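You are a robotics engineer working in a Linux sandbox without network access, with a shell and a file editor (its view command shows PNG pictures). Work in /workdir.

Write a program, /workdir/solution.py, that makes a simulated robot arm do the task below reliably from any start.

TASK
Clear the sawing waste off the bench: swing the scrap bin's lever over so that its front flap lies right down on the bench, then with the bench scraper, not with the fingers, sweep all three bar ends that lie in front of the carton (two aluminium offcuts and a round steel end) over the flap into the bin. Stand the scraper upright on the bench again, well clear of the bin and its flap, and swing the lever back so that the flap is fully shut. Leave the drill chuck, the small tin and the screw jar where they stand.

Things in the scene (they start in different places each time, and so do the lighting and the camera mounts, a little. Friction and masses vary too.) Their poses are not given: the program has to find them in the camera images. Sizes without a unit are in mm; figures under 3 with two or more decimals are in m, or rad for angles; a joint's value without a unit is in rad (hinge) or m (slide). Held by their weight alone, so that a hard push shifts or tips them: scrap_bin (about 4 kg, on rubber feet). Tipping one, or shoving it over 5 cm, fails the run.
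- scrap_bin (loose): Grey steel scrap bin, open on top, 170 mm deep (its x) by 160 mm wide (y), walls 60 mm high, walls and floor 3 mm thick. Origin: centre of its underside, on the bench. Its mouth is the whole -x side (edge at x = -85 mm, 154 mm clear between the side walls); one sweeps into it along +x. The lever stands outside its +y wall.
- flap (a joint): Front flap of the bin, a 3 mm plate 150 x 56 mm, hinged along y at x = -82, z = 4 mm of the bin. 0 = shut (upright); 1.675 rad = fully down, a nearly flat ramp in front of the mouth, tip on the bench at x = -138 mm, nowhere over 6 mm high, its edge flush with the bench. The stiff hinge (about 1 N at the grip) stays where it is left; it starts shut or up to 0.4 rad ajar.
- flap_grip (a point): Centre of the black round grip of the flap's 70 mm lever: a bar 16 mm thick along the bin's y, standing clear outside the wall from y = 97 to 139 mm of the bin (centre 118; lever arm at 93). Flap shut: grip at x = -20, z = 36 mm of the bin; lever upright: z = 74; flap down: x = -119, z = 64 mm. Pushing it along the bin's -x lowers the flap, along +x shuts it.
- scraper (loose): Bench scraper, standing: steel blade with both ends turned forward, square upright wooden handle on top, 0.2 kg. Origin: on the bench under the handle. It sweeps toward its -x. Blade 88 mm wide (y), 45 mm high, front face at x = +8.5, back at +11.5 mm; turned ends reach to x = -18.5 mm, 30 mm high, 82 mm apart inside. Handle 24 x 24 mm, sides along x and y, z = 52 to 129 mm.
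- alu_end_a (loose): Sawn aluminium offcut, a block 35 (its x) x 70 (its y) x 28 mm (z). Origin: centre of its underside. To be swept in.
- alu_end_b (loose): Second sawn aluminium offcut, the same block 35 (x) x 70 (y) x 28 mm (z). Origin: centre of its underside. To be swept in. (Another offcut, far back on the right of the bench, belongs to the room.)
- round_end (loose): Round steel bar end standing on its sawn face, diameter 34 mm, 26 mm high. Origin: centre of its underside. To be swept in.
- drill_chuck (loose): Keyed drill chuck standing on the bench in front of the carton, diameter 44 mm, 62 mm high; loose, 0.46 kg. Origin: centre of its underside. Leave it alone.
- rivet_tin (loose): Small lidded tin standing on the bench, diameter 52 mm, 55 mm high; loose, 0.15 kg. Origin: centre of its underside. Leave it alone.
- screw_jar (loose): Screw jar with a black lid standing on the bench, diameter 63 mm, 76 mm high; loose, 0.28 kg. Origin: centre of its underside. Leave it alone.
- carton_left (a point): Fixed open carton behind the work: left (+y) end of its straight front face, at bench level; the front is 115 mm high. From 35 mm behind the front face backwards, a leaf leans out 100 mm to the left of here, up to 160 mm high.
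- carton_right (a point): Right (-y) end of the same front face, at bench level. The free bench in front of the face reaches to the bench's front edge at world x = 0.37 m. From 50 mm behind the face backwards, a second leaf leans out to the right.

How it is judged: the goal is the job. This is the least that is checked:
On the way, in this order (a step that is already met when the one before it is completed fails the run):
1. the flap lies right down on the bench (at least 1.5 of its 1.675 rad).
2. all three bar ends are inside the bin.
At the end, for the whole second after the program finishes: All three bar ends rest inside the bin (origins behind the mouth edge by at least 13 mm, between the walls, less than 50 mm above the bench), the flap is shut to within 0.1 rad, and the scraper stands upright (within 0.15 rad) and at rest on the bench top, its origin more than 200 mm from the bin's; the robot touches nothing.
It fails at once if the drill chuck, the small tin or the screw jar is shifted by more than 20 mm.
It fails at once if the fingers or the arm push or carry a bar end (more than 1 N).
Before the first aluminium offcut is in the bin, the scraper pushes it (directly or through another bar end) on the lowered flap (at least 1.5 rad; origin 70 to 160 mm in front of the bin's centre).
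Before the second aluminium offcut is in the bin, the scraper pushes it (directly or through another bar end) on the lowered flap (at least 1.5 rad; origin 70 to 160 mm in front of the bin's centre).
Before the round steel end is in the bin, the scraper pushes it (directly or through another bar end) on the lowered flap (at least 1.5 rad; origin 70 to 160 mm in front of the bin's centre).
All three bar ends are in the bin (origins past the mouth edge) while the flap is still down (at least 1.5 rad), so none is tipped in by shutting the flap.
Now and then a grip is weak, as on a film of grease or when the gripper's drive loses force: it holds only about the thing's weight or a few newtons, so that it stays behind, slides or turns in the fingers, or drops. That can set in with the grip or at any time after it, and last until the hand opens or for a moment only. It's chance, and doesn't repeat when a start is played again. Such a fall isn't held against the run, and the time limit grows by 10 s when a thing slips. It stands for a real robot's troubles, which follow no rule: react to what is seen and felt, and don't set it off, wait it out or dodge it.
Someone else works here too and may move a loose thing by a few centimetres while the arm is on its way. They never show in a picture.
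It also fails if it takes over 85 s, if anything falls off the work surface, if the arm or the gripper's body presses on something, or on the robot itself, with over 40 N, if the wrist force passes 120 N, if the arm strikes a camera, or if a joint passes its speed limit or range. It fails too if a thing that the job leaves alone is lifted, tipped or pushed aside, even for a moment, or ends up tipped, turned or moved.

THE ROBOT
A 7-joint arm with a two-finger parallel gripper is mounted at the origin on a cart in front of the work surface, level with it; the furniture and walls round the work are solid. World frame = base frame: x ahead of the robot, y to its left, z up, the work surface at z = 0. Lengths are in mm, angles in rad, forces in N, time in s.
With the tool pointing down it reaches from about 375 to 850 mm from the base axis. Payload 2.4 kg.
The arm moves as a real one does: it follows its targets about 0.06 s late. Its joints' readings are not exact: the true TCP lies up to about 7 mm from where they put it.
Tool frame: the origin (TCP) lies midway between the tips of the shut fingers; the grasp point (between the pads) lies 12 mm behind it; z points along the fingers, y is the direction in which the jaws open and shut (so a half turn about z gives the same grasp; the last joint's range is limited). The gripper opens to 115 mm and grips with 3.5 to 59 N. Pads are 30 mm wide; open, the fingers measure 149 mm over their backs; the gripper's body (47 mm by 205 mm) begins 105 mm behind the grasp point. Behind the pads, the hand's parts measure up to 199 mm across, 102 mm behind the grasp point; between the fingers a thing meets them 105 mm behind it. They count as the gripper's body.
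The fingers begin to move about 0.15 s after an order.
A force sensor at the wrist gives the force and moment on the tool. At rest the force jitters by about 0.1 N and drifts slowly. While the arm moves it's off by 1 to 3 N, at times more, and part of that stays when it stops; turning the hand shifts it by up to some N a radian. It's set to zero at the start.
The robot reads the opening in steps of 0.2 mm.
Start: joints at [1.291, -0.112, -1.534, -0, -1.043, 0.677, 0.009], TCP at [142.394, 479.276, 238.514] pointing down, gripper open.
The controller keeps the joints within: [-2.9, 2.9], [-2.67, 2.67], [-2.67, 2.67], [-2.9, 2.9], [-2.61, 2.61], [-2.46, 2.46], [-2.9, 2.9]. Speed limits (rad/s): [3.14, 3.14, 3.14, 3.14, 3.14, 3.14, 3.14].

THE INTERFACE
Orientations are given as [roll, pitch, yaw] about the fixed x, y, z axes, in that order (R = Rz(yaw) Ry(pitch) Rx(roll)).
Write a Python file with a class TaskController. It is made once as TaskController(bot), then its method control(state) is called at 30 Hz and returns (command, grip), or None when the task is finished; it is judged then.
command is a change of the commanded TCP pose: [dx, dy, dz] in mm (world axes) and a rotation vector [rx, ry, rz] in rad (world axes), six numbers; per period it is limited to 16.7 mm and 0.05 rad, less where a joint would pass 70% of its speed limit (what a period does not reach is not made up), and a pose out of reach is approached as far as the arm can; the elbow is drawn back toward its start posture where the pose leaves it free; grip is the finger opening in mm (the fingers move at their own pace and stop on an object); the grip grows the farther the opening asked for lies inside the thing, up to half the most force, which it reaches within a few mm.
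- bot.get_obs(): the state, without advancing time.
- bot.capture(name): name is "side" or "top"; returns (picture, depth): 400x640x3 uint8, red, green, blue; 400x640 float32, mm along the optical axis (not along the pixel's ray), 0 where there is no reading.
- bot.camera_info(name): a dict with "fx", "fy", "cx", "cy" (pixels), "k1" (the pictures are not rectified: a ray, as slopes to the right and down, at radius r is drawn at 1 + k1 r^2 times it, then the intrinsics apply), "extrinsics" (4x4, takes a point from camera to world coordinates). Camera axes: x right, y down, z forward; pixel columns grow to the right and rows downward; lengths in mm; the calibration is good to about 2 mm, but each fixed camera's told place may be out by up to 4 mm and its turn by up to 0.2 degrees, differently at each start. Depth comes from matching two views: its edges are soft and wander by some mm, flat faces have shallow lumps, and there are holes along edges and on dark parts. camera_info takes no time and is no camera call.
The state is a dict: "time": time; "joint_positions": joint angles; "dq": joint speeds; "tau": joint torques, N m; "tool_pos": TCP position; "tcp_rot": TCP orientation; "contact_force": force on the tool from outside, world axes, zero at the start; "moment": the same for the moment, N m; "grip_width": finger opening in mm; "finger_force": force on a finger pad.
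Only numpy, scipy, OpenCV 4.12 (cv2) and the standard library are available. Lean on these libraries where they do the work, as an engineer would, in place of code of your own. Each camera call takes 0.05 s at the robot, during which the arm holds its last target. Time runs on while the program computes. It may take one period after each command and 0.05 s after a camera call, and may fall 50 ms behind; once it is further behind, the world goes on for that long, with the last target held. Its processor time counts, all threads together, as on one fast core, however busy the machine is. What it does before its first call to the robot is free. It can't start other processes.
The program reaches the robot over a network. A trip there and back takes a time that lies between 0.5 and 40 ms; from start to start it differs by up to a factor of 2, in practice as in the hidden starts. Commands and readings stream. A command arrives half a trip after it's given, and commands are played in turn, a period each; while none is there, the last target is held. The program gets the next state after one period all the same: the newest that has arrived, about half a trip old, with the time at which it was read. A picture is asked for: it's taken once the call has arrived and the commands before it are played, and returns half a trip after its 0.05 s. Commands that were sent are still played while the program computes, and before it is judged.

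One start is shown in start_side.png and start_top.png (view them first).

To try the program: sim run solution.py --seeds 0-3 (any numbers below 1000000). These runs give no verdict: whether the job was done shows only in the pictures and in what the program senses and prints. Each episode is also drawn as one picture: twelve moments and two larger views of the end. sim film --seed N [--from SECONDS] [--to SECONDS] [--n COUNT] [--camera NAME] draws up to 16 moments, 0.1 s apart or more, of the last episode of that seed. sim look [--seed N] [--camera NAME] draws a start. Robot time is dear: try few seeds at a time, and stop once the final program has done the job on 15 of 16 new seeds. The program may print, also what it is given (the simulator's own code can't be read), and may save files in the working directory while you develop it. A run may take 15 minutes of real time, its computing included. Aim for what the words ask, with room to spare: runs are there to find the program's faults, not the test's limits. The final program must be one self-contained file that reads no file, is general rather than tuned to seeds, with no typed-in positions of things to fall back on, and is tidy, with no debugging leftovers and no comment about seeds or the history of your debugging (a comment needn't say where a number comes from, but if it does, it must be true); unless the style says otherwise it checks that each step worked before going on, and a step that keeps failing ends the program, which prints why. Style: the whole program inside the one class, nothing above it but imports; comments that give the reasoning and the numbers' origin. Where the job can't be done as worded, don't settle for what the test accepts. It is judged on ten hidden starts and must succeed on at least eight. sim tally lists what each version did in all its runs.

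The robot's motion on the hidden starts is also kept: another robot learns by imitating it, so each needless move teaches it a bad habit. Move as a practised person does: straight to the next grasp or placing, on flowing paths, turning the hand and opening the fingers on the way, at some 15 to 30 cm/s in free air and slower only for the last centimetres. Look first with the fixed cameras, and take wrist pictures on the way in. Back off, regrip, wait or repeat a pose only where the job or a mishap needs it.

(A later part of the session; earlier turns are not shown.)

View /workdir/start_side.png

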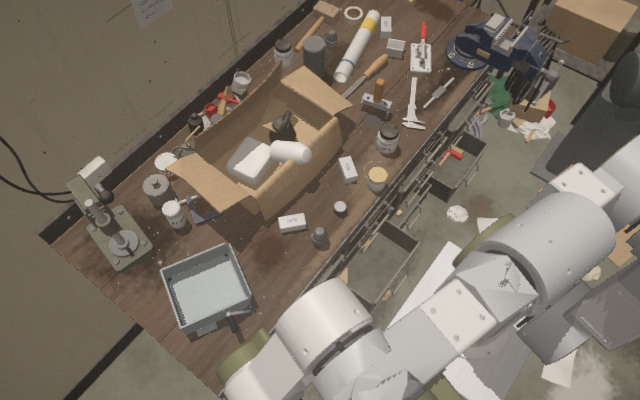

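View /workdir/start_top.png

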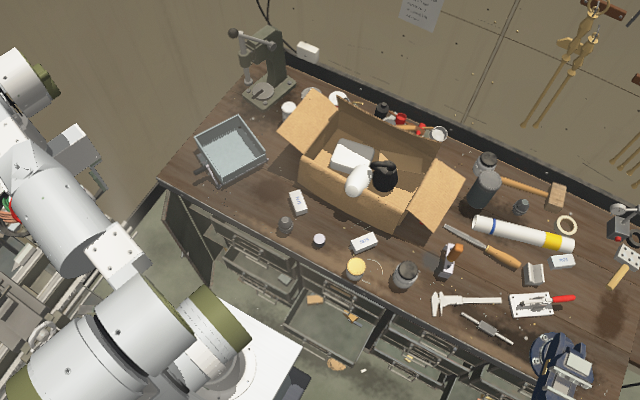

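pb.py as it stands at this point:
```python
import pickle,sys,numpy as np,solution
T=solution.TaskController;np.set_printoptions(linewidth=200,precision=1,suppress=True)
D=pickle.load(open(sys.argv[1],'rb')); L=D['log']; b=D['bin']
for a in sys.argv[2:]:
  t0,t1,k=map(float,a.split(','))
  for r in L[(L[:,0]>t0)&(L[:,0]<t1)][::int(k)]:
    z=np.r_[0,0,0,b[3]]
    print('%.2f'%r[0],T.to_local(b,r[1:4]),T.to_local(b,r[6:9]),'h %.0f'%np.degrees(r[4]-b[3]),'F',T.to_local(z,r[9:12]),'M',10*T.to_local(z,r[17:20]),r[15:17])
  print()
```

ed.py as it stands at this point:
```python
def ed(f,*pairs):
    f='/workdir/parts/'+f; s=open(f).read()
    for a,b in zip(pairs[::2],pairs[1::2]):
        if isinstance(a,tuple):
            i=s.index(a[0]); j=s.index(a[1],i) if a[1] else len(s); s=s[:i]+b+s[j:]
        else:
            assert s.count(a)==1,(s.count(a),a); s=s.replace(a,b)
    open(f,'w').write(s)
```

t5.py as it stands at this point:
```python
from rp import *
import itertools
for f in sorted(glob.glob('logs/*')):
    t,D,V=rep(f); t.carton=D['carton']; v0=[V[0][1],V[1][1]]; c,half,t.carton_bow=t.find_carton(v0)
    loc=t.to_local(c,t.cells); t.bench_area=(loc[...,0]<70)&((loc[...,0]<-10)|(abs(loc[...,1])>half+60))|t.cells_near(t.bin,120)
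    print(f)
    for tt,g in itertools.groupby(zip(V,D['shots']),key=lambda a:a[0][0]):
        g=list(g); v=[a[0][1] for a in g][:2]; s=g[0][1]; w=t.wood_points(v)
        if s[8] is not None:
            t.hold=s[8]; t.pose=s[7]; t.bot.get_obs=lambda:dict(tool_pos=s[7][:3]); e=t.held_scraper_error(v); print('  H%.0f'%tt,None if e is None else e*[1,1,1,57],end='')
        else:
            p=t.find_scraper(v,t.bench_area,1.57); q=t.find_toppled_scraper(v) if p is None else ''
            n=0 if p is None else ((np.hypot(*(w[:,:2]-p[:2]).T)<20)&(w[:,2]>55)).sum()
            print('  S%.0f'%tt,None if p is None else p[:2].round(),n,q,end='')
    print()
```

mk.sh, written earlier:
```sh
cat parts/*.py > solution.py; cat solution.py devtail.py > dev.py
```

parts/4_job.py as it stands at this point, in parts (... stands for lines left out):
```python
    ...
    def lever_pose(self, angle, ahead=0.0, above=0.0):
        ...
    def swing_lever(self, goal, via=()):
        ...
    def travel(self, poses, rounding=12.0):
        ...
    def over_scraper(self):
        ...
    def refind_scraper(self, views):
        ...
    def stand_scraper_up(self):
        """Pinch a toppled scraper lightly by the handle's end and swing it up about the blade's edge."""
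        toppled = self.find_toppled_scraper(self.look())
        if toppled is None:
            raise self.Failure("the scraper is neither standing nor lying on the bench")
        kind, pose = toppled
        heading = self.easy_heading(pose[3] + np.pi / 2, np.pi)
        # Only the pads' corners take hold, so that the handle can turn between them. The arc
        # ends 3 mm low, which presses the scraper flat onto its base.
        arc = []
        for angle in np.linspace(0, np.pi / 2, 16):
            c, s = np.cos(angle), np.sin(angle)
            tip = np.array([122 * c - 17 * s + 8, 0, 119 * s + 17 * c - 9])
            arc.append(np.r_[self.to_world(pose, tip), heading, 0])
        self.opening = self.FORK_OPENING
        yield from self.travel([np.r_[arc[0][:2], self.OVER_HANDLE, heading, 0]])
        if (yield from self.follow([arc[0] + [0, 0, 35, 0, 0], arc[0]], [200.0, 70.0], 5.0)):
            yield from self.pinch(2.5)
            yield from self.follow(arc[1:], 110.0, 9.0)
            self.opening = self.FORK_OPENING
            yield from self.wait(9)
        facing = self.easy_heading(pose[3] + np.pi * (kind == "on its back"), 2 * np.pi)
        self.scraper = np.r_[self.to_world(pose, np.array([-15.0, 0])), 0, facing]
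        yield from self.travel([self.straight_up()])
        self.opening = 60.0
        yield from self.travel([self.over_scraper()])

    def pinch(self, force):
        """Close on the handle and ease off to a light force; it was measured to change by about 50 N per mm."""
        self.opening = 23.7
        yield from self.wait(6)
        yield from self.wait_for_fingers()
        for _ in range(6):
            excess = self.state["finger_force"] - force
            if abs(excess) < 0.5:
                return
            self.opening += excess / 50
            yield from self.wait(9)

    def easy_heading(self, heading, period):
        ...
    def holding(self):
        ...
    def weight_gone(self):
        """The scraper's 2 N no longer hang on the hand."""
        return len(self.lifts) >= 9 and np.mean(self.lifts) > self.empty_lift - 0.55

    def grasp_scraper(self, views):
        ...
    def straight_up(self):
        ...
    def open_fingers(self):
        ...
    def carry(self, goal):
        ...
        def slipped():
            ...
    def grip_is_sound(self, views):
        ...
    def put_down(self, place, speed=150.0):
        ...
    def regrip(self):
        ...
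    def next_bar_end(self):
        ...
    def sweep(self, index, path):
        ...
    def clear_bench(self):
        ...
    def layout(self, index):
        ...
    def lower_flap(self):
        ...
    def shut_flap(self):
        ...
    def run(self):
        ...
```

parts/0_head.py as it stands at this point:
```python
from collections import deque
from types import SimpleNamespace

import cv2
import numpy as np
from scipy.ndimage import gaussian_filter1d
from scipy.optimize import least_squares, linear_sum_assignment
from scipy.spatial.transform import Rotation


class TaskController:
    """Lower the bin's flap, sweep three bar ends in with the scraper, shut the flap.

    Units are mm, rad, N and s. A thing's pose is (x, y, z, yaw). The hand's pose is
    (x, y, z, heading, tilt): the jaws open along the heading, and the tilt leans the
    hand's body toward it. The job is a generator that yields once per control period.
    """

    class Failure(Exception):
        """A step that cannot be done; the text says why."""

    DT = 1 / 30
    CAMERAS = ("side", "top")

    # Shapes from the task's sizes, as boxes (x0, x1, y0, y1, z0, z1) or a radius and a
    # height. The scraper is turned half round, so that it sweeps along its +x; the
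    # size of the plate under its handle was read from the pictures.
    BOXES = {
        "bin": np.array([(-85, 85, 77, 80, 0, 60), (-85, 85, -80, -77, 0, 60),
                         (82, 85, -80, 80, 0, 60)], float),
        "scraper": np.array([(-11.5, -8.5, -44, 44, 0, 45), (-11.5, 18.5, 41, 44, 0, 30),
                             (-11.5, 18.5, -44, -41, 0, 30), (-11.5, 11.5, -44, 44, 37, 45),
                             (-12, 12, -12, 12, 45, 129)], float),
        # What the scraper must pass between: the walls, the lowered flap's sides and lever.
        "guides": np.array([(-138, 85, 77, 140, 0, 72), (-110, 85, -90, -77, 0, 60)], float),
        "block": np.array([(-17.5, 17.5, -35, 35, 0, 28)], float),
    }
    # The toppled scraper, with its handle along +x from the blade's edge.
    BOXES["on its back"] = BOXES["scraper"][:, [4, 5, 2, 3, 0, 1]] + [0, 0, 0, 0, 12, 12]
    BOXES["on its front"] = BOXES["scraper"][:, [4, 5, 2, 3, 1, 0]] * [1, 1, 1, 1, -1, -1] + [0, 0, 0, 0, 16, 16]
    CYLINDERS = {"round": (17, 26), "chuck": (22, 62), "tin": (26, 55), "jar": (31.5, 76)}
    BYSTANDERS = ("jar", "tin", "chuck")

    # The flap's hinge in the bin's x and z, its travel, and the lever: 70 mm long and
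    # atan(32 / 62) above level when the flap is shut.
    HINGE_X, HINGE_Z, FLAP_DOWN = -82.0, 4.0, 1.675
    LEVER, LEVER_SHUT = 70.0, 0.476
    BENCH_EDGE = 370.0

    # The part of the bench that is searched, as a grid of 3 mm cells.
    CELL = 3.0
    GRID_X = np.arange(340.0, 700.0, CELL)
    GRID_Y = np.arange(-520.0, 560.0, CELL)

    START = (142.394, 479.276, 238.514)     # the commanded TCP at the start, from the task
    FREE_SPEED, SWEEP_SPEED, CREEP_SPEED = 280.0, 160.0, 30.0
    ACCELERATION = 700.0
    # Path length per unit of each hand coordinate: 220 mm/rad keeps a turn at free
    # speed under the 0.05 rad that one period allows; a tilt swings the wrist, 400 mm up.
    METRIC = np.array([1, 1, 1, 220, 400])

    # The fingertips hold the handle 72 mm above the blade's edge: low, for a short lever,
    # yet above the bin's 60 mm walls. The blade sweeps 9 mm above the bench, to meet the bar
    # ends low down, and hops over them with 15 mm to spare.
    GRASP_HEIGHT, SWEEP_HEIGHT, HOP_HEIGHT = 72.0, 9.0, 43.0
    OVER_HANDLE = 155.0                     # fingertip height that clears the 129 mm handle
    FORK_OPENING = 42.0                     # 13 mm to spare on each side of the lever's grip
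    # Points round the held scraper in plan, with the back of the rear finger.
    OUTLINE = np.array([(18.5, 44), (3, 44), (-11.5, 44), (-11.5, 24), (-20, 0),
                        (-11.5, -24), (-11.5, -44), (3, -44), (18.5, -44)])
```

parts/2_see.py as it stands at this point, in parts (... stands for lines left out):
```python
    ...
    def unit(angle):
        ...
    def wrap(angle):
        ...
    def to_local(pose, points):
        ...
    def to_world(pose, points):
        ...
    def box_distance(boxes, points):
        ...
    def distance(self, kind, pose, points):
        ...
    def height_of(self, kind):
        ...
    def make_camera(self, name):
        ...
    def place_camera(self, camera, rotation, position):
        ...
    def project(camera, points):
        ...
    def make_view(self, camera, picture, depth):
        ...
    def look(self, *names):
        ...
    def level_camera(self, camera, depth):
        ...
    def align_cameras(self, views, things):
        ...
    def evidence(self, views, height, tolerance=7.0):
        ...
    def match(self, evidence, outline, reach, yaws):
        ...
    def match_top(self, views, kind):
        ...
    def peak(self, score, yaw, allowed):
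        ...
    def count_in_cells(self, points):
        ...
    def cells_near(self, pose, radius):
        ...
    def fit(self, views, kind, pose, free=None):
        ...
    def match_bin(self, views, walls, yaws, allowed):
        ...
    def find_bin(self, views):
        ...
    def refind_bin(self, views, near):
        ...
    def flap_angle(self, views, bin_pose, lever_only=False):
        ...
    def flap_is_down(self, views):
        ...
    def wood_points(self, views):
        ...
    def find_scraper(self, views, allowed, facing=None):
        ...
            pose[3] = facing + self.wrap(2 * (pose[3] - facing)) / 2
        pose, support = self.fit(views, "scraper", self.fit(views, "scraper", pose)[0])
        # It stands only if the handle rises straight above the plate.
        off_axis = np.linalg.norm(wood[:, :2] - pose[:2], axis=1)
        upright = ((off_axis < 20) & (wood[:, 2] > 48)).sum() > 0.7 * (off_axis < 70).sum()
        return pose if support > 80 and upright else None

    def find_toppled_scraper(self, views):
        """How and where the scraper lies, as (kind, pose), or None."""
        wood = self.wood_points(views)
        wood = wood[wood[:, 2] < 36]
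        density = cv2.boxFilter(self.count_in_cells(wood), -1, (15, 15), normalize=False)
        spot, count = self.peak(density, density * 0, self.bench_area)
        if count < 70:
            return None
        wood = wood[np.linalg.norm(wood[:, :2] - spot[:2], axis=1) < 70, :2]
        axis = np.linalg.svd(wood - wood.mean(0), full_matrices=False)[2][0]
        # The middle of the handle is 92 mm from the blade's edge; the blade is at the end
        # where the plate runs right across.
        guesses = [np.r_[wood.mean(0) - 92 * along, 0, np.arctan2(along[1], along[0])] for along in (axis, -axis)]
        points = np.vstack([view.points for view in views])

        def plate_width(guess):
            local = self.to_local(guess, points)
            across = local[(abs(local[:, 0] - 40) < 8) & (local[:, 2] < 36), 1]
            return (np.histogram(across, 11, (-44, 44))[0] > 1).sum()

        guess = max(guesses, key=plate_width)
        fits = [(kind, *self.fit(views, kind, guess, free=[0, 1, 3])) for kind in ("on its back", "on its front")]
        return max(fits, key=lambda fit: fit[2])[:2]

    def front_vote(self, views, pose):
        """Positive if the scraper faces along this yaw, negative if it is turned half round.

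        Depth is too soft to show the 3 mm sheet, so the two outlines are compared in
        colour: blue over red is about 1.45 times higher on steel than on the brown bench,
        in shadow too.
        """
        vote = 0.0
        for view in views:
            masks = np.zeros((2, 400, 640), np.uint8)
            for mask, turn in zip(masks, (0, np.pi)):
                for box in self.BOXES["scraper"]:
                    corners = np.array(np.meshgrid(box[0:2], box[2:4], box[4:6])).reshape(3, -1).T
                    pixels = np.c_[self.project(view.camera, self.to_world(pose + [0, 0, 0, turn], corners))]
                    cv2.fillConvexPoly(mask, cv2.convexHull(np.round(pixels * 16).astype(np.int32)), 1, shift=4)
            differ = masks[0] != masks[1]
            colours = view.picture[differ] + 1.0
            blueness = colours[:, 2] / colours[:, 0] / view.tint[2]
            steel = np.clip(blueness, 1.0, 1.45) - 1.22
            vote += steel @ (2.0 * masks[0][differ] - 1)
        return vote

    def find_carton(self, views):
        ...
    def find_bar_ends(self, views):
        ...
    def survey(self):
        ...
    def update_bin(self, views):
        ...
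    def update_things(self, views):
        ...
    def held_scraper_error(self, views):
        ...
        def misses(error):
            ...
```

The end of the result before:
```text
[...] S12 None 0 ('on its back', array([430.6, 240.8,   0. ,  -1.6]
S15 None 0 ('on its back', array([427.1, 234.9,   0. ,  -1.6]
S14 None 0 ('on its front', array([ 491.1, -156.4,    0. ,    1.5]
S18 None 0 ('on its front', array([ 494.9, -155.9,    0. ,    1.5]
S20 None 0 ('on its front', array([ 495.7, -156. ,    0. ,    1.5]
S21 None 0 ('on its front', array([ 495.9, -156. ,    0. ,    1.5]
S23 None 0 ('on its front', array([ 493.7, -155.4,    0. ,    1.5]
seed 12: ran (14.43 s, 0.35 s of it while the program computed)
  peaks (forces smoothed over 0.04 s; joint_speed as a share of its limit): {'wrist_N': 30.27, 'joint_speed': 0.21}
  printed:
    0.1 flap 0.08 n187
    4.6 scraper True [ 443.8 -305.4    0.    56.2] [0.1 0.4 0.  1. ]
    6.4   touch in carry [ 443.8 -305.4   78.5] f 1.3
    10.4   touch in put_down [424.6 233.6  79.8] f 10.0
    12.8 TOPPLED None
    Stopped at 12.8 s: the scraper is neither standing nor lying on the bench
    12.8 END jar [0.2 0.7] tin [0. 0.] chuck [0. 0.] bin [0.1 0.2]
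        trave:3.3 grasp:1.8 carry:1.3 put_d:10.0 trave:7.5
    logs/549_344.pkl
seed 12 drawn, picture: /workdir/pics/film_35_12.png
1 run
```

```bash
cd /workdir; python3 pb.py logs/549_344.pkl 6.0,7.5,3 | cut -c1-130; sed -i 's/yield from s.carry(g); yield from s.put_down/\n        while not (yield from s.carry(g)): yield from s.regrip()\n        yield from s.put_down/' top.txt; (cat dev.py; echo SIGN=-1; cat top.txt) > tp1.py; sim run tp1.py --seeds 12
```

```text
6.01 [-556.7 -351.2   72. ] [-557.4 -351.5   71.9] h 8 F [ 1.1  0.1 -0.5] M [-0.3  1.1 -0.2] [38.4  0. ]
6.11 [-556.7 -351.2   72. ] [-557.4 -351.6   71.9] h 8 F [ 1.1 -0.2  0.1] M [-0.3  1.3 -0.2] [26.2  0. ]
6.21 [-556.7 -351.2   72.3] [-557.3 -351.7   72. ] h 8 F [0.8 0.2 0.2] M [-0.9  1.9 -0.3] [23.9 29.5]
6.31 [-556.7 -351.2   75.8] [-557.2 -351.7   72. ] h 8 F [ 0.2 -0.1  0. ] M [-0.8  3.  -0.5] [23.9 29.5]
6.41 [-556.7 -351.2   78.5] [-557.1 -351.6   71.9] h 8 F [ 0.2 -0.7 -0.4] M [-1.4  3.5 -0.3] [24.   5.5]
6.51 [-555.2 -349.9   78.5] [-556.9 -349.6   73.7] h 8 F [-0.2  0.6 -1.3] M [ 0.1  3.  -0.1] [24.   5.3]
6.61 [-549.4 -344.5   78.5] [-556.3 -350.3   76.2] h 9 F [ 0.  -0.8 -1.1] M [-1.5  4.  -0.1] [24.   5.3]
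6.71 [-539.4 -335.2   78.5] [-551.9 -348.    79.2] h 9 F [-1.1 -1.3  0.1] M [-2.2  4.4 -0.3] [24.   5.3]
6.81 [-528.5 -325.    78.5] [-542.  -339.8   80.5] h 10 F [ 0.4 -0.9  0.9] M [-2.3  3.9 -0.1] [24.   5.3]
6.91 [-517.5 -314.8   78.5] [-530.6 -327.8   79.9] h 11 F [1.1 0.6 0.8] M [-1.7  3.5 -0.2] [24.   5.3]
7.01 [-506.5 -304.5   78.5] [-519.4 -317.5   79.7] h 12 F [ 0.8 -0.1  2.1] M [-2.9  5.1 -0.1] [23.9 29.7]
7.11 [-495.5 -294.3   78.5] [-508.3 -307.7   79.7] h 13 F [ 0.4 -0.7  1.4] M [-3.2  4.7  0.1] [23.9 29.5]
7.21 [-484.5 -284.1   78.5] [-497.3 -298.4   79.8] h 14 F [-0.6 -1.2  4. ] M [-6.2  5.3  0.6] [23.9 29.5]
7.31 [-473.5 -273.9   78.5] [-486.6 -288.5   79.9] h 15 F [-2.6 -3.3  1.7] M [-7.4  7.4  0.2] [23.9 29.5]
7.41 [-462.6 -263.7   78.5] [-475.7 -278.1   79.8] h 16 F [ 0.1 -3.3  8.6] M [-9.5  7.7  0.9] [23.9 29.5]

seed 12: ran (27.98 s, 0.29 s of it while the program computed)
  peaks (forces smoothed over 0.04 s; joint_speed as a share of its limit): {'wrist_N': 9.36, 'joint_speed': 0.4}
  printed:
    0.1 flap 0.10 n203
    4.5 scraper True [ 442.2 -305.6    0.    53.8] [-0.9  0.7  0.  -2.4]
    7.7   touch in carry [ 406.3 -104.9  126.7] f 4.1
    7.7 REGRIP [ 406.3 -104.9  126.7] 23.869999999999997 29.488597512245178
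    9.0   touch in put_down [ 424.5 -106.    72. ] f 9.5
    9.7 scraper True [ 426.3 -102.2    0.    69.3] [2.3 3.8 0.  2.4]
    13.8   touch in put_down [430.3 245.4  71.4] f 6.5
    16.2 TOPPLED ('on its back', array([429.4, 239.8,   0. ,  -1.6]))
    19.6 [430.1 109.8   8. ] 23.70 42.01 0.0 [ 0.8  0.3 -0.4] [-8.   9.3 -3.5]
    19.7 [430.1 109.8   8. ] 23.70 39.37 0.0 [ 0.9  0.  -0.6] [-8.2 14.8 -3.9]
    19.9 [430.1 109.8   8. ] 23.70 26.20 0.1 [ 1.1  0.3 -0.2] [-8.3 12.4 -3.3]
    20.0 [430.1 109.8   8. ] 23.70 24.03 9.3 [ 0.4  0.7 -0.7] [-12.6  23.5   3.9]
    20.1 [430.1 109.8   8. ] 23.86 23.87 10.6 [ 0.5  0.6 -0.7] [-11.2  23.3   3. ]
    20.3 [430.1 109.8   8. ] 23.86 24.03 6.6 [ 0.7  0.6 -0.8] [-10.9  22.5   1.1]
    20.4 [430.1 109.8   8. ] 23.93 24.03 6.2 [ 0.7  0.6 -0.7] [-9.9 21.2  1.2]
    20.5 [430.1 109.8   8. ] 23.93 24.03 5.2 [ 0.8  0.7 -0.8] [-10.3  21.    0.7]
    20.7 [430.1 109.8   8. ] 23.97 24.03 4.3 [ 0.8  0.8 -0.8] [-9.8 20.  -0.5]
    20.8 [430.1 109.8   8. ] 23.97 24.03 4.5 [ 0.7  0.5 -0.8] [-12.4  23.9   2. ]
    20.9 [430.1 109.8   8. ] 23.97 24.03 3.9 [ 0.7  0.7 -0.8] [-13.5  24.4   3.8]
    21.1 [430.1 109.8   8. ] 24.00 24.03 3.8 [ 0.5  0.7 -1.1] [-12.1  22.9   2.9]
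    21.2 [430.1 109.8   8. ] 24.00 24.03 3.2 [ 0.6  0.5 -1.3] [-11.4  21.1   2.6]
    21.3 [430.1 109.8   8. ] 24.01 24.03 3.2 [ 0.6  0.7 -1.1] [-11.4  21.4   3.4]
    21.5 [430.1 109.8   8. ] 24.01 24.03 2.9 [ 0.7  0.6 -1.3] [-10.5  20.5   3.2]
    21.6 [430.1 110.    8.8] 24.01 24.03 2.9 [ 0.7  0.5 -1.2] [-10.3  19.1   3.1]
    21.7 [430.1 111.8  17.6] 24.01 24.03 2.3 [ 0.7  0.8 -2.2] [ 3.9  8.9 -1.5]
    21.9 [430.1 115.9  31.6] 24.01 24.03 0.0 [ 0.3  0.  -0.8] [-14.1  15.8  -4. ]
    22.0 [430.1 121.8  45. ] 24.01 24.03 0.0 [2.1 0.2 0.5] [-7.5  6.8 -3. ]
    22.1 [430.  129.2  57.6] 24.01 24.03 0.0 [ 0.5  0.6 -0.2] [-8.9  7.9 -4.5]
    22.3 [430.  138.2  69.2] 24.01 24.03 0.0 [ 1.2  0.6 -0.8] [-8.2  6.1 -2.8]
    22.4 [429.9 148.5  79.6] 24.01 24.03 0.0 [ 1.4  0.4 -0.3] [-7.9  8.6 -4.2]
    22.5 [429.9 160.   88.7] 24.01 24.03 0.0 [ 0.9  0.1 -1. ] [-9.   6.6 -3.9]
    22.7 [429.8 172.5  96.4] 24.01 24.03 0.0 [ 0.9  0.7 -0.3] [-9.   8.  -2.6]
    22.8 [429.7 185.8 102.5] 24.01 24.03 0.0 [ 1.4  0.1 -0.8] [-8.   8.7 -3.2]
    22.9 [429.7 199.8 107. ] 24.01 24.03 0.0 [ 1.6  0.8 -0.3] [-8.2  6.7 -3.2]
    23.1 [429.6 214.1 109.9] 24.01 24.03 0.0 [0.2 0.3 0.4] [-8.5 10.6 -3.6]
    23.2 [429.5 228.7 111. ] 24.01 24.03 0.0 [0.9 1.4 0.5] [-6.6  5.5 -4.2]
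    23.3 [429.4 242.7 110.5] 24.01 24.03 0.0 [1.2 0.7 0. ] [-6.7  7.3 -2.5]
    23.5 [429.4 248.6 110. ] 24.01 24.03 0.0 [ 1.2  1.2 -0.6] [ 2.9  7.9 -3.1]
    26.2 scraper False [429.4 254.8   0.   89.8] [0. 0. 0. 0.]
    26.2 TOPPLED ('on its back', array([429.7, 239.2,   0. ,  -1.6]))
    26.2 END jar [-1.5 -0.2] tin [-1.1  0.6] chuck [0.2 0.1] bin [-0.5  0.1]
        trave:3.3 grasp:2.0 carry:4.1 put_d:9.5 grasp:1.2 carry:2.8 put_d:6.5 trave:2.7 trave:2.1 stand:1.6 stand:3.5 trave:2.1 trave:1.7
    logs/549_344.pkl
seed 12 drawn, picture: /workdir/pics/film_36_12.png
1 run
```

```bash
cd /workdir; python3 - <<'E'
import pickle,numpy as np
np.set_printoptions(linewidth=200,precision=1,suppress=True)
L=pickle.load(open('logs/549_344.pkl','rb'))['log']; fz=L[:,11]+.72*np.r_[0,0,np.diff(L[:,8],2)]; m=np.convolve(fz,np.ones(12)/12)[:len(fz)]
for i in np.flatnonzero((L[:,0]>5.4)&(L[:,0]<8.4))[::3]: r=L[i]; print('%.1f'%r[0],r[6:9],r[9:12],'%.1f %.1f'%(fz[i],m[i]),r[15:17],r[17:20]*10)
from ed import ed
ed('4_job.py','self.pinch(2.5)','self.pinch(6.5)','abs(excess) < 0.5','abs(excess) < 1','self.opening = 23.7','self.opening = 23.8','about 50 N per mm','about 40 N per mm','excess / 50','excess / 40',
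'122 * c - 17 * s + 8, 0, 119 * s + 17 * c - 9','119 * c - 15 * s + 6, 0, 116 * s + 15 * c - 9')
E
sh mk.sh; (cat dev.py; echo SIGN=-1; cat top.txt) > tp1.py; sim run tp1.py --seeds 12
```

```text
5.4 [ 440.1 -304.7   80.4] [-0.2  1.6 -1.7] -1.0 -0.6 [60.  0.] [-0.9  0.7 -0.3]
5.5 [ 441.8 -305.9   74.2] [ 0.9  0.8 -0.5] -0.3 -0.7 [60.  0.] [-1.1  0.1 -0.3]
5.6 [ 441.3 -305.6   71.4] [ 0.2  1.  -1.3] -0.8 -0.8 [60.  0.] [-0.6  0.7 -0.2]
5.7 [ 442.3 -306.3   72.2] [ 0.8  0.8 -0.3] -0.4 -0.7 [60.  0.] [-1.1  0.1 -0.3]
5.8 [ 441.8 -305.9   71.6] [-0.1  1.2 -0.7] -0.6 -0.6 [54.1  0. ] [-0.7  0.8 -0.3]
5.9 [ 442.3 -306.3   72.1] [0.6 0.7 0. ] -0.1 -0.5 [42.5  0. ] [-1.   0.2 -0.2]
6.0 [ 441.9 -305.9   71.6] [ 0.4  1.3 -0.6] -0.5 -0.4 [30.2  0. ] [-0.8  0.7 -0.3]
6.1 [ 442.3 -306.    71.8] [1.2 0.8 1.9] 1.7 -0.3 [23.9 29.5] [-2.3  0.2 -0.1]
6.2 [ 442.3 -306.    71.8] [ 0.8  0.6 -0.6] -0.6 -0.4 [23.9 29.5] [-2.   0.5 -0.2]
6.3 [ 442.3 -306.    71.8] [ 0.8  0.5 -0.9] -0.9 -0.6 [23.9 29.5] [-2.1  0.6 -0.1]
6.4 [ 440.5 -304.5   73. ] [ 0.8  0.6 -4.9] -4.3 -1.2 [23.9 29.5] [-0.9  0.3 -0.2]
6.5 [ 439.8 -304.    82.4] [-0.3  0.9 -2.7] -2.3 -1.9 [23.9 29.5] [-0.3  1.  -0.2]
6.6 [ 442.9 -306.1   94. ] [ 1.5  0.8 -1.8] -2.1 -2.3 [23.9 29.5] [-1.3 -0.3 -0.2]
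6.7 [ 441.8 -305.4  102.6] [ 0.5  0.9 -1.2] -1.3 -2.4 [23.9 29.5] [-1.   0.6 -0.3]
6.8 [ 440.8 -303.2  110. ] [ 0.6 -0.2 -2.2] -2.2 -2.1 [23.9 29.5] [-2.   0.5 -0.1]
6.9 [ 441.  -295.7  117.6] [ 2.3 -0.3 -0.2] -0.4 -1.8 [23.9 29.5] [-3.8 -1.  -0.2]
7.0 [ 435.7 -276.8  119.1] [ 1.6  0.2 -2.5] -2.9 -1.8 [23.9 29.5] [-1.7 -0.  -0.2]
7.1 [ 427.8 -252.3  122.7] [-0.2  1.  -3.9] -3.0 -2.3 [23.9 29.5] [-0.8  1.1 -0.3]
7.2 [ 424.2 -228.3  135.3] [-0.7  0.8 -0.8] -0.7 -2.2 [23.9 29.5] [-1.1  0.4 -0.3]
7.3 [ 421.4 -204.   145.7] [ 0.2 -0.3 -0.6] -1.3 -2.1 [23.9 29.5] [-1.3  0.3 -0.3]
7.4 [ 417.  -176.9  147.5] [ 1.5 -0.6 -0.6] -1.1 -1.8 [23.9 29.5] [-0.7  0.3 -0.2]
7.5 [ 412.3 -149.6  146. ] [ 0.9  1.5 -1.4] -1.4 -1.3 [23.9 29.5] [-0.6  1.2 -0.2]
7.6 [ 411.  -124.1  140.9] [0.1 0.9 0.7] -0.1 -1.2 [23.9 29.5] [-0.9 -0.1 -0.2]
7.7 [ 406.6 -103.9  131.6] [-0.6  4.7 -3.9] -3.3 -1.6 [23.9 29.5] [ 3.8  1.5 -0.2]
7.8 [ 407.3 -103.9  130.3] [ 0.7 -0.2 -2. ] -1.5 -1.9 [23.9 29.5] [-2.9 -0.2 -0.3]
7.9 [ 412.3 -104.2  128.3] [-0.8  1.6 -2.6] -2.8 -2.0 [23.9 29.5] [-0.1  1.8 -0.1]
8.0 [ 423.3 -106.2  126.5] [ 2.   0.9 -2.2] -2.2 -2.4 [23.9 29.5] [-0.5 -1.5 -0.2]
8.1 [ 424.5 -106.2  121.3] [-0.6  1.3 -2.5] -2.6 -2.2 [23.9 29.5] [-0.7  1.4 -0.2]
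8.2 [ 425.3 -106.2  114.5] [ 0.8  2.  -2.1] -2.3 -2.3 [23.9 29.5] [-1.1 -0.4 -0.3]
8.3 [ 424.8 -106.1  105.6] [ 0.4  0.5 -2.4] -2.4 -2.3 [23.9 29.5] [-0.8  0.7 -0.2]
seed 12: ran (23.24 s, 0.32 s of it while the program computed)
  peaks (forces smoothed over 0.04 s; joint_speed as a share of its limit): {'wrist_N': 10.21, 'joint_speed': 0.43}
  printed:
    0.1 flap 0.10 n186
    4.6 scraper True [ 444.  -305.1    0.    57. ] [0.3 0.3 0.  1.9]
    10.0   touch in put_down [430.  245.8  72. ] f 16.4
    12.4 TOPPLED ('on its back', array([428.7, 240.7,   0. ,  -1.6]))
    15.7 [428.2 115.7   6. ] 23.80 42.01 0.0 [-0.6 -0.4 -1.3] [-4.   2.9 -1.4]
    15.8 [428.2 115.7   6. ] 23.80 42.01 0.0 [-0.2 -0.4 -0.4] [-0.8 -5.7 -1.3]
    16.0 [428.2 115.7   6. ] 23.80 32.40 0.0 [-0.3 -0.1 -0.3] [-3.4 -0.4 -1.2]
    16.1 [428.2 115.7   6. ] 23.80 24.33 0.2 [-1.1 -0.4 -0.1] [-2.3  7.9  0.1]
    16.2 [428.2 115.7   6. ] 23.92 24.03 11.3 [-0.8 -0.3 -0.4] [-1.8 12.5  4.7]
    16.4 [428.2 115.7   6. ] 23.92 24.03 11.5 [-0.8 -0.4 -0.5] [-3.1 13.   5.6]
    16.5 [428.2 115.7   6. ] 23.92 24.18 8.3 [-0.7 -0.2 -0.7] [-2.4 12.3  3.8]
    16.6 [428.2 115.7   6. ] 23.97 24.18 8.3 [-0.8 -0.3 -0.7] [-3.  12.6  3.8]
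    16.8 [428.2 115.7   6. ] 23.97 24.18 7.2 [-0.7 -0.4 -0.7] [-4.  12.2  4.3]
    16.9 [428.2 116.1   8. ] 23.97 24.18 7.4 [-0.8 -0.3 -0.7] [-6.  16.5  6.1]
    17.0 [428.2 118.3  19.1] 23.97 24.03 2.4 [-0.5 -0.1 -2.4] [5.1 0.7 3.4]
    17.2 [428.2 122.8  33. ] 23.97 24.03 3.6 [-1.3 -0.1 -0.9] [-11.1  14.6   6.8]
    17.3 [428.2 129.   46.3] 23.97 24.03 2.8 [-0.7 -0.  -0.8] [-14.9   8.    3.2]
    17.4 [428.3 136.9  58.7] 23.97 24.03 2.1 [-0.5 -1.1 -0.4] [-21.7   0.   -1.8]
    17.6 [428.3 146.2  70. ] 23.97 24.03 1.6 [ 0.  -0.8 -1.2] [-21.8  -5.6  -2.6]
    17.7 [428.3 156.9  80.1] 23.97 24.03 1.7 [-0.3 -1.7 -1.1] [-19.7 -12.7  -4.8]
    17.8 [428.4 168.7  88.7] 23.97 24.03 1.9 [-0.6 -0.5 -2.1] [ 1.9 -7.4 -5.6]
    18.0 [428.4 181.5  95.8] 23.97 24.03 2.2 [-0.1 -0.5  0.1] [-2.6  1.1 -1.9]
    18.1 [428.5 195.1 101.4] 23.97 24.03 1.7 [ 0.8 -2.1  0.9] [-26.1 -12.7  -1.5]
    18.2 [428.5 209.2 105.2] 23.97 24.03 3.0 [ 1.8 -1.1  1.9] [-31.3 -40.6  -2.9]
    18.4 [428.6 223.7 107.4] 23.97 24.03 2.6 [ 1.3 -1.1  2.7] [-21.1 -41.5  -2.9]
    18.5 [428.7 238.3 107.8] 23.97 24.03 2.7 [ 1.1 -0.7  2.7] [-12.8 -44.9  -2.4]
    18.6 [428.7 248.4 107.1] 23.97 24.03 2.7 [ 1.1 -0.4  2.4] [ -1.5 -48.3  -1. ]
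    21.4 scraper True [431.  247.3   0.   89.8] [ 2.2 -8.4  0.   0.5]
    21.4 TOPPLED None
    21.4 END jar [-0.7  1.7] tin [ 0.8 -1.2] chuck [ 0.3 -0.8] bin [0.1 0.3]
        trave:3.0 grasp:1.8 carry:4.3 put_d:16.4 trave:2.9 trave:1.7 stand:2.0 stand:3.2 trave:2.8 trave:1.6
    logs/549_345.pkl
seed 12 drawn, picture: /workdir/pics/film_37_12.png
1 run
```

```bash
cd /workdir; python3 - <<'E'
from ed import ed
ed('4_job.py','self.empty_lift - 0.55','self.empty_lift - 0.4','self.opening = 23.8','self.opening = 23.85','[119 * c - 15','[119 * c - 15','np.array([-15.0, 0])), 0, facing','np.array([-10.0, 0])), 0, facing')
E
sh mk.sh; (cat dev.py; echo SIGN=1; sed 's/430,245/440,140/' top.txt) > tp1.py; sim run tp1.py --seeds 12 | grep -v ' 23\.[0-9][0-9] ' ; (cat dev.py; echo "WHAT,NTH,DELAY='carry',2,1.3"; cat inj.txt) > id.py; sim run id.py --seeds 12
```

```text
seed 12: ran (16.35 s, 0.3 s of it while the program computed)
  peaks (forces smoothed over 0.04 s; joint_speed as a share of its limit): {'wrist_N': 13.97, 'joint_speed': 0.21}
  printed:
    0.0 flap 0.08 n194
    4.5 scraper True [ 443.2 -304.9    0.    56.2] [-0.1  0.6  0.   2.5]
    6.4   touch in carry [ 443.2 -304.9   78.5] f 0.8
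    6.4 REGRIP [ 443.2 -304.9   78.5] 24.025000000000002 4.557104855775833
    7.7 scraper True [ 442.7 -304.8    0.    55.1] [-0.4  0.2  0.  -1.1]
    12.3   touch in put_down [440.2 140.6  71.5] f 12.6
    14.7 TOPPLED None
    Stopped at 14.7 s: the scraper is neither standing nor lying on the bench
    14.7 END jar [0.7 0.8] tin [1.6 0.8] chuck [ 0.1 -1. ] bin [ 0.  -0.2]
        trave:3.4 grasp:2.1 carry:0.8 put_d:1.7 grasp:0.3 carry:2.5 put_d:12.6 trave:2.7
    logs/548_345.pkl
seed 12 drawn, picture: /workdir/pics/film_38_12.png
1 run
seed 12: ran (56.52 s, 0.42 s of it while the program computed)
  peaks (forces smoothed over 0.04 s; joint_speed as a share of its limit): {'wrist_N': 9.81, 'joint_speed': 0.46}
  printed:
    0.0 flap 0.08 n194
    5.6   touch in swing_lever [373.5 333.2  48.1] f 5.8
    8.7 flap 1.60 n96
    8.7 down True
    8.7 b[ 400. -172.    0.   38.] b[421.  52.  -1. 160.] r[494. -42.   2.   0.]
    8.7 scraper True [ 444.  -304.4    0.    55.7] [0.8 1.2 0.  2.1]
    12.6 b[ 399. -172.    0.   38.] b[423.  52.   0. 162.] r[492. -42.   0.   0.] MOVED jar[ 0.4 -0.2  0.   0. ]
    12.6 held [ 2.  -0.9 -0.6 -0.8] hold [ 0.  0. 72.] w 23.9 ff 29.4
    18.4   touch in carry [414.3  61.7 115.4] f 4.8
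    18.6 b[ 400. -172.    0.   38.] bIN[28. 44. 84.] r[493. -40.   1.   0.]
    18.6 held None hold [-1.   0.9 72.4] w 23.9 ff 29.0
    18.6 REGRIP [414.3  61.7 115.4] 23.9 29.0
    20.8 scraper False [430.   50.    0.  105.1] [0. 0. 0. 0.]
    21.8 scraper False [430.   50.    0.  105.1] [0. 0. 0. 0.]
    21.8 TOPPLED ('on its back', array([418.2, 110.6,   0. ,  -1.5]))
    30.5 scraper True [413.7 139.3   0.   96.3] [-3.7 18.7  0.   2.1]
    34.2 b[ 400. -172.   -0.   38.] bIN[29. 44. 89.] r[493. -43.   1.   0.]
    34.2 held [ 2.9 -4.2  0.3  0.4] hold [ 0.  0. 72.] w 23.9 ff 29.5
    41.0 b[ 400. -172.    0.   38.] bIN[ 28.  44. -90.] rIN[-18.  -6. -49.] MOVED tin[-0.7  2.   0.   0. ]
    41.0 held [ 3.5 -1.6 -2.1  2.7] hold [-1.4  1.9 71.8] w 23.9 ff 29.5
    48.0 bIN[-30.  13.  38.] bIN[30. 48. 88.] rIN[-18.  -6. -49.]
    48.0 held [ 0.3 -0.1  0.1  2. ] hold [-3.2  1.4 73.3] w 23.9 ff 29.5
    49.1   touch in put_down [477.3  10.8  71.6] f 10.1
    54.3   touch in swing_lever [440.1 409.9  19.6] f 5.0
    55.0 flap 0.00 n121
    55.0 scraper True [479.8  15.1   0.   87.1] [1.8 1.1 0.  0.3]
    55.0 END jar [0.3 0.9] tin [0.1 0.3] chuck [ 1.3 -1.5] bin [ 0.9 -1.7]
        trave:2.7 swing:2.3 swing:5.8 trave:9.4 grasp:1.5 carry:4.0 sweep:3.6 carry:4.8 put_d:2.3 trave:2.8 trave:2.0 stand:2.1 stand:4.6 trave:2.4 trave:1.8 grasp:2.0 carry:4.6 sweep:2.8 carry:4.5 sweep:2.7 carry:5.0 put_d:10.1 trave:2.5 swing:2.3 swing:5.0 trave:7.5
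    logs/548_345.pkl
seed 12 drawn, picture: /workdir/pics/film_39_12.png
1 run
```

```bash
cd /workdir; python3 -c "
import cv2; im=cv2.imread('pics/film_38_12.png'); cv2.imwrite('a.png',cv2.resize(np:=im[780:1000,130:400],None,fx=3,fy=3,interpolation=2)); cv2.imwrite('a.png',cv2.hconcat([cv2.resize(im[800:1020,x:x+270],None,fx=3,fy=3,interpolation=2) for x in (130,720)]))"
```

View /workdir/a.png

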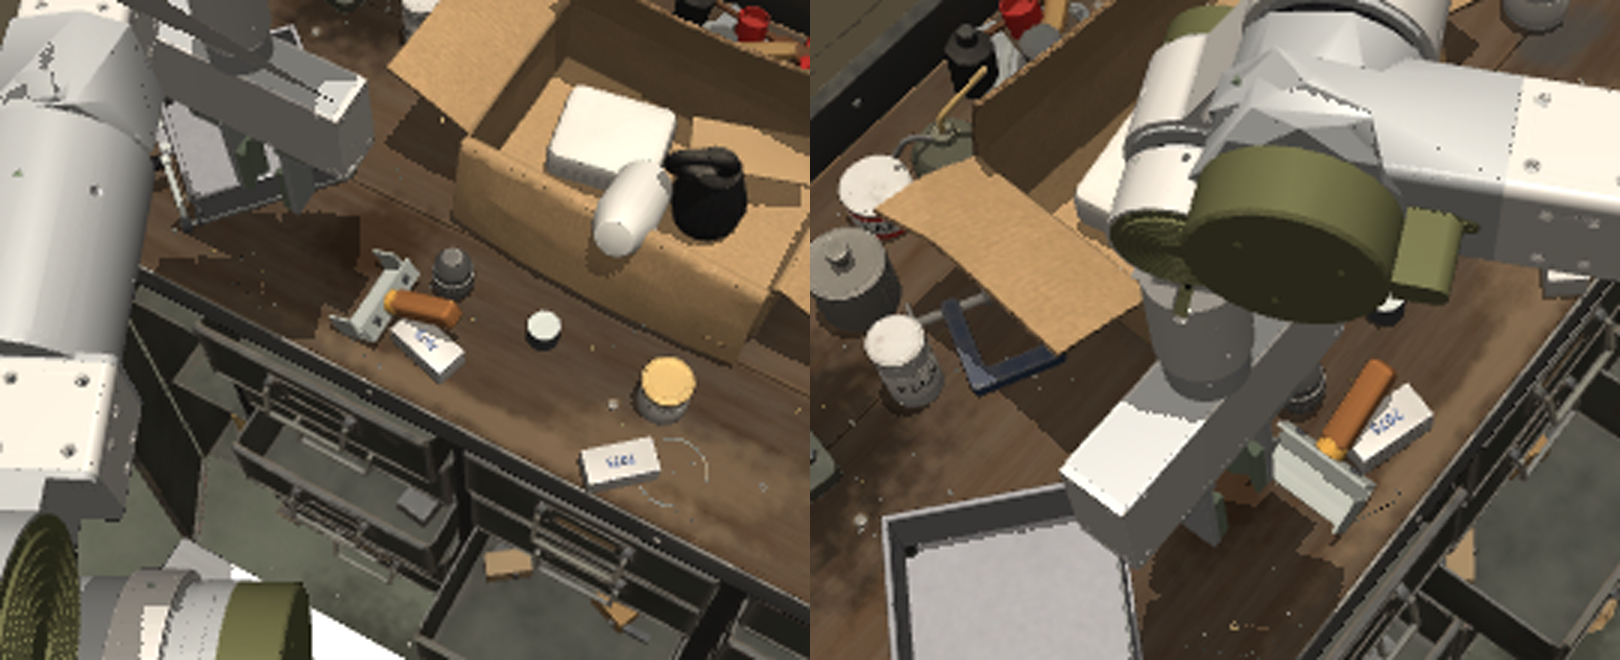

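```bash
cd /workdir; python3 - <<'E'
from ed import ed
ed('0_head.py',('    # The toppled scraper, with','    CYLINDERS ='),'')
ed('2_see.py',('    def find_toppled_scraper','    def front_vote'),'''    def find_toppled_scraper(self, views):
        """The blade's edge as a pose whose yaw points along the handle, and the handle's slope; or None."""
        wood = self.wood_points(views)
        density = cv2.boxFilter(self.count_in_cells(wood), -1, (15, 15), normalize=False)
        spot, count = self.peak(density, density * 0, self.bench_area)
        if count < 70:
            return None
        wood = wood[np.linalg.norm(wood[:, :2] - spot[:2], axis=1) < 70]
        middle = wood.mean(0)
        axis = np.linalg.svd(wood - middle, full_matrices=False)[2][0]
        points = np.vstack([view.points for view in views])

        def lying_along(direction):
            # The cameras see the handle's upper face, whose middle is 92 mm along from the
            # blade's edge and 21 mm above it.
            slope = max(np.arcsin(direction[2]), 0)
            yaw = np.arctan2(direction[1], direction[0])
            return np.r_[middle[:2] - (92 * np.cos(slope) - 21 * np.sin(slope)) * self.unit(yaw), 0, yaw], slope

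        def plate_width(pose):
            local = self.to_local(pose, points)
            across = local[(abs(local[:, 0] - 40) < 8) & (local[:, 2] < 36), 1]
            return (np.histogram(across, 11, (-44, 44))[0] > 1).sum()

        # Propped on something, the handle rises from the blade; lying flat, the blade is at
        # the end where the plate runs right across.
        if abs(axis[2]) > 0.2:
            return lying_along(axis * np.sign(axis[2]))
        return max(lying_along(axis), lying_along(-axis), key=lambda guess: plate_width(guess[0]))

''')
ed('4_job.py','''        kind, pose = toppled
''','''        pose, slope = toppled
''','np.linspace(0, np.pi / 2, 16)','np.linspace(slope, np.pi / 2, 16)',
'''        facing = self.easy_heading(pose[3] + np.pi * (kind == "on its back"), 2 * np.pi)
''','''        # It fell forward or backward, so it faces much as it did before.
        facing = self.scraper[3] + self.wrap(2 * (pose[3] - self.scraper[3])) / 2
''',
'''        if toppled is None:
            raise self.Failure("the scraper is neither standing nor lying on the bench")''','''        if toppled is None or toppled[1] > 1.2:
            raise self.Failure("the scraper is neither standing nor lying on the bench")''')
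E
sh mk.sh; sed -i 's/precision=1/precision=2/' rp.py; python3 t5.py | grep -E '^logs|None 0 ' | sed 's/  S/\nS/g' | grep -E '^logs|None [0-9]* \('; (cat dev.py; echo SIGN=1; sed 's/430,245/440,140/' top.txt) > tp1.py; sim run tp1.py --seeds 12 | grep -v ' 23\.[0-9][0-9] '
```

```text
logs/544_327.pkl
logs/545_316.pkl
logs/548_345.pkl
S21 None 0 (array([410.81, 110.84,   0.  ,  -1.46]), 0)
S22 None 0 (array([412.97, 112.22,   0.  ,  -1.48]), 0)
logs/549_344.pkl
S16 None 0 (array([437.11, 240.63,   0.  ,  -1.7 ]), 0)
S26 None 0 (array([426.58, 239.93,   0.  ,  -1.59]), 0)
logs/549_345.pkl
S12 None 0 (array([425.42, 241.09,   0.  ,  -1.6 ]), np.float64(0.004739065065305181))
logs/553_320.pkl
logs/553_341.pkl
logs/559_322.pkl
logs/560_341.pkl
logs/565_321.pkl
logs/566_335.pkl
logs/573_325.pkl
logs/574_316.pkl
S14 None 0 (array([ 483.52, -151.97,    0.  ,    1.48]), 0)
S18 None 0 (array([ 486.67, -153.93,    0.  ,    1.5 ]), 0)
S20 None 0 (array([ 487.55, -154.3 ,    0.  ,    1.52]), 0)
S21 None 0 (array([ 489.18, -154.02,    0.  ,    1.53]), 0)
S23 None 0 (array([ 485.76, -153.9 ,    0.  ,    1.49]), 0)
logs/574_321.pkl
seed 12: ran (23.22 s, 0.33 s of it while the program computed)
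  peaks (forces smoothed over 0.04 s; joint_speed as a share of its limit): {'wrist_N': 4.12, 'joint_speed': 0.45}
  printed:
    0.1 flap 0.10 n186
    4.6 scraper True [ 443.7 -305.7    0.    54.4] [-0.1 -0.3  0.  -0.6]
    9.7   touch in put_down [440.5 140.2  71.9] f 4.4
    12.1 TOPPLED (array([433.1, 137.8,   0. ,  -1.6]), np.float64(0.4352498425878849))
    15.8 [432.1  30.2  53.5] 24.27 24.49 23.9 [ 0.2  0.3 -0.8] [ 11.8 -16.8  -7.5]
    16.0 [432.1  30.2  53.5] 24.27 24.64 15.4 [ 0.2  0.3 -0.9] [  9.6 -15.9  -5.1]
    16.1 [432.1  30.2  53.5] 24.46 24.64 14.1 [ 0.2  0.2 -0.6] [  9.5 -15.6  -6.5]
    16.2 [432.1  30.2  53.5] 24.46 24.64 12.1 [ 0.1  0.2 -0.6] [  9.3 -14.6  -4.8]
    16.4 [432.1  30.2  53.5] 24.55 24.64 10.2 [ 0.1  0.2 -0.7] [  9.  -14.3  -4.5]
    16.5 [432.1  30.2  53.5] 24.55 24.64 10.1 [ 0.1  0.2 -0.6] [  8.1 -13.4  -5. ]
    16.6 [432.1  30.2  53.5] 24.55 24.80 8.4 [ 0.1  0.3 -0.6] [  8.5 -12.6  -4.4]
    16.8 [432.1  30.2  53.5] 24.60 24.80 8.6 [ 0.1  0.2 -0.5] [  9.7 -17.1  -4.6]
    16.9 [432.1  30.2  53.5] 24.60 24.80 8.0 [ 0.3  0.5 -0.9] [ 13.9 -14.6  -6.7]
    17.1 [432.1  30.2  53.5] 24.64 24.80 7.9 [ 0.1  0.3 -1.2] [ 14.2 -11.8  -5.1]
    17.2 [432.1  30.2  53.5] 24.64 24.80 7.4 [-0.1  0.4 -1.3] [ 13.5 -10.2  -5.5]
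    17.3 [432.1  30.7  54.2] 24.64 24.80 7.2 [ 0.   0.5 -1.3] [14.4 -9.6 -5.2]
    17.4 [432.1  35.9  61.5] 24.64 24.80 7.5 [ 0.  -1.7 -1.8] [-22.4 -16.5  -7.7]
    17.6 [432.2  45.5  72.4] 24.64 24.64 1.7 [-0.4 -0.3 -2.1] [-0.9 -0.6 -5.4]
    17.7 [432.3  56.5  82.1] 24.64 24.64 1.1 [-1.1 -1.7 -0.7] [-14.6  -4.9  -2.1]
    17.9 [432.5  68.5  90.5] 24.64 24.64 1.1 [-0.2 -1.1 -0.1] [-14.6  -8.9  -4.6]
    18.0 [432.6  81.5  97.3] 24.64 24.64 1.0 [ 0.6 -0.9 -0.5] [-11.  -11.3  -4.1]
    18.1 [432.7  95.2 102.4] 24.64 24.64 0.8 [ 0.4 -1.3 -1. ] [-5.4 -7.3 -2.9]
    18.2 [432.9 109.5 105.9] 24.64 24.64 0.6 [ 0.9 -0.4 -0.3] [ -6.3 -14.7  -3.8]
    18.4 [433.  124.  107.6] 24.64 24.64 0.8 [ 0.6 -0.3  0.9] [ -6.3 -28.5  -3.9]
    18.5 [433.1 138.4 107.7] 24.64 24.64 0.5 [ 0.2 -0.3  0.6] [ -0.8 -20.4  -2.4]
    18.6 [433.2 146.2 107. ] 24.64 24.64 0.5 [ 1.  -0.2  0.6] [ -2.3 -25.   -2.4]
    21.4 scraper True [438.1 152.4   0.   89.9] [4.9 4.7 0.  0.9]
    21.4 TOPPLED (array([439.9, 156.2,   0. ,  -2.8]), np.float64(1.2857900376477485))
    21.4 END jar [-0.4  1.8] tin [0.5 0.2] chuck [ 0.3 -0.7] bin [0.8 0.5]
        trave:3.4 grasp:2.1 carry:4.4 put_d:4.4 trave:2.2 trave:2.0 stand:2.3 stand:2.1 trave:1.7 trave:1.7
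    logs/549_345.pkl
seed 12 drawn, picture: /workdir/pics/film_40_12.png
1 run
```

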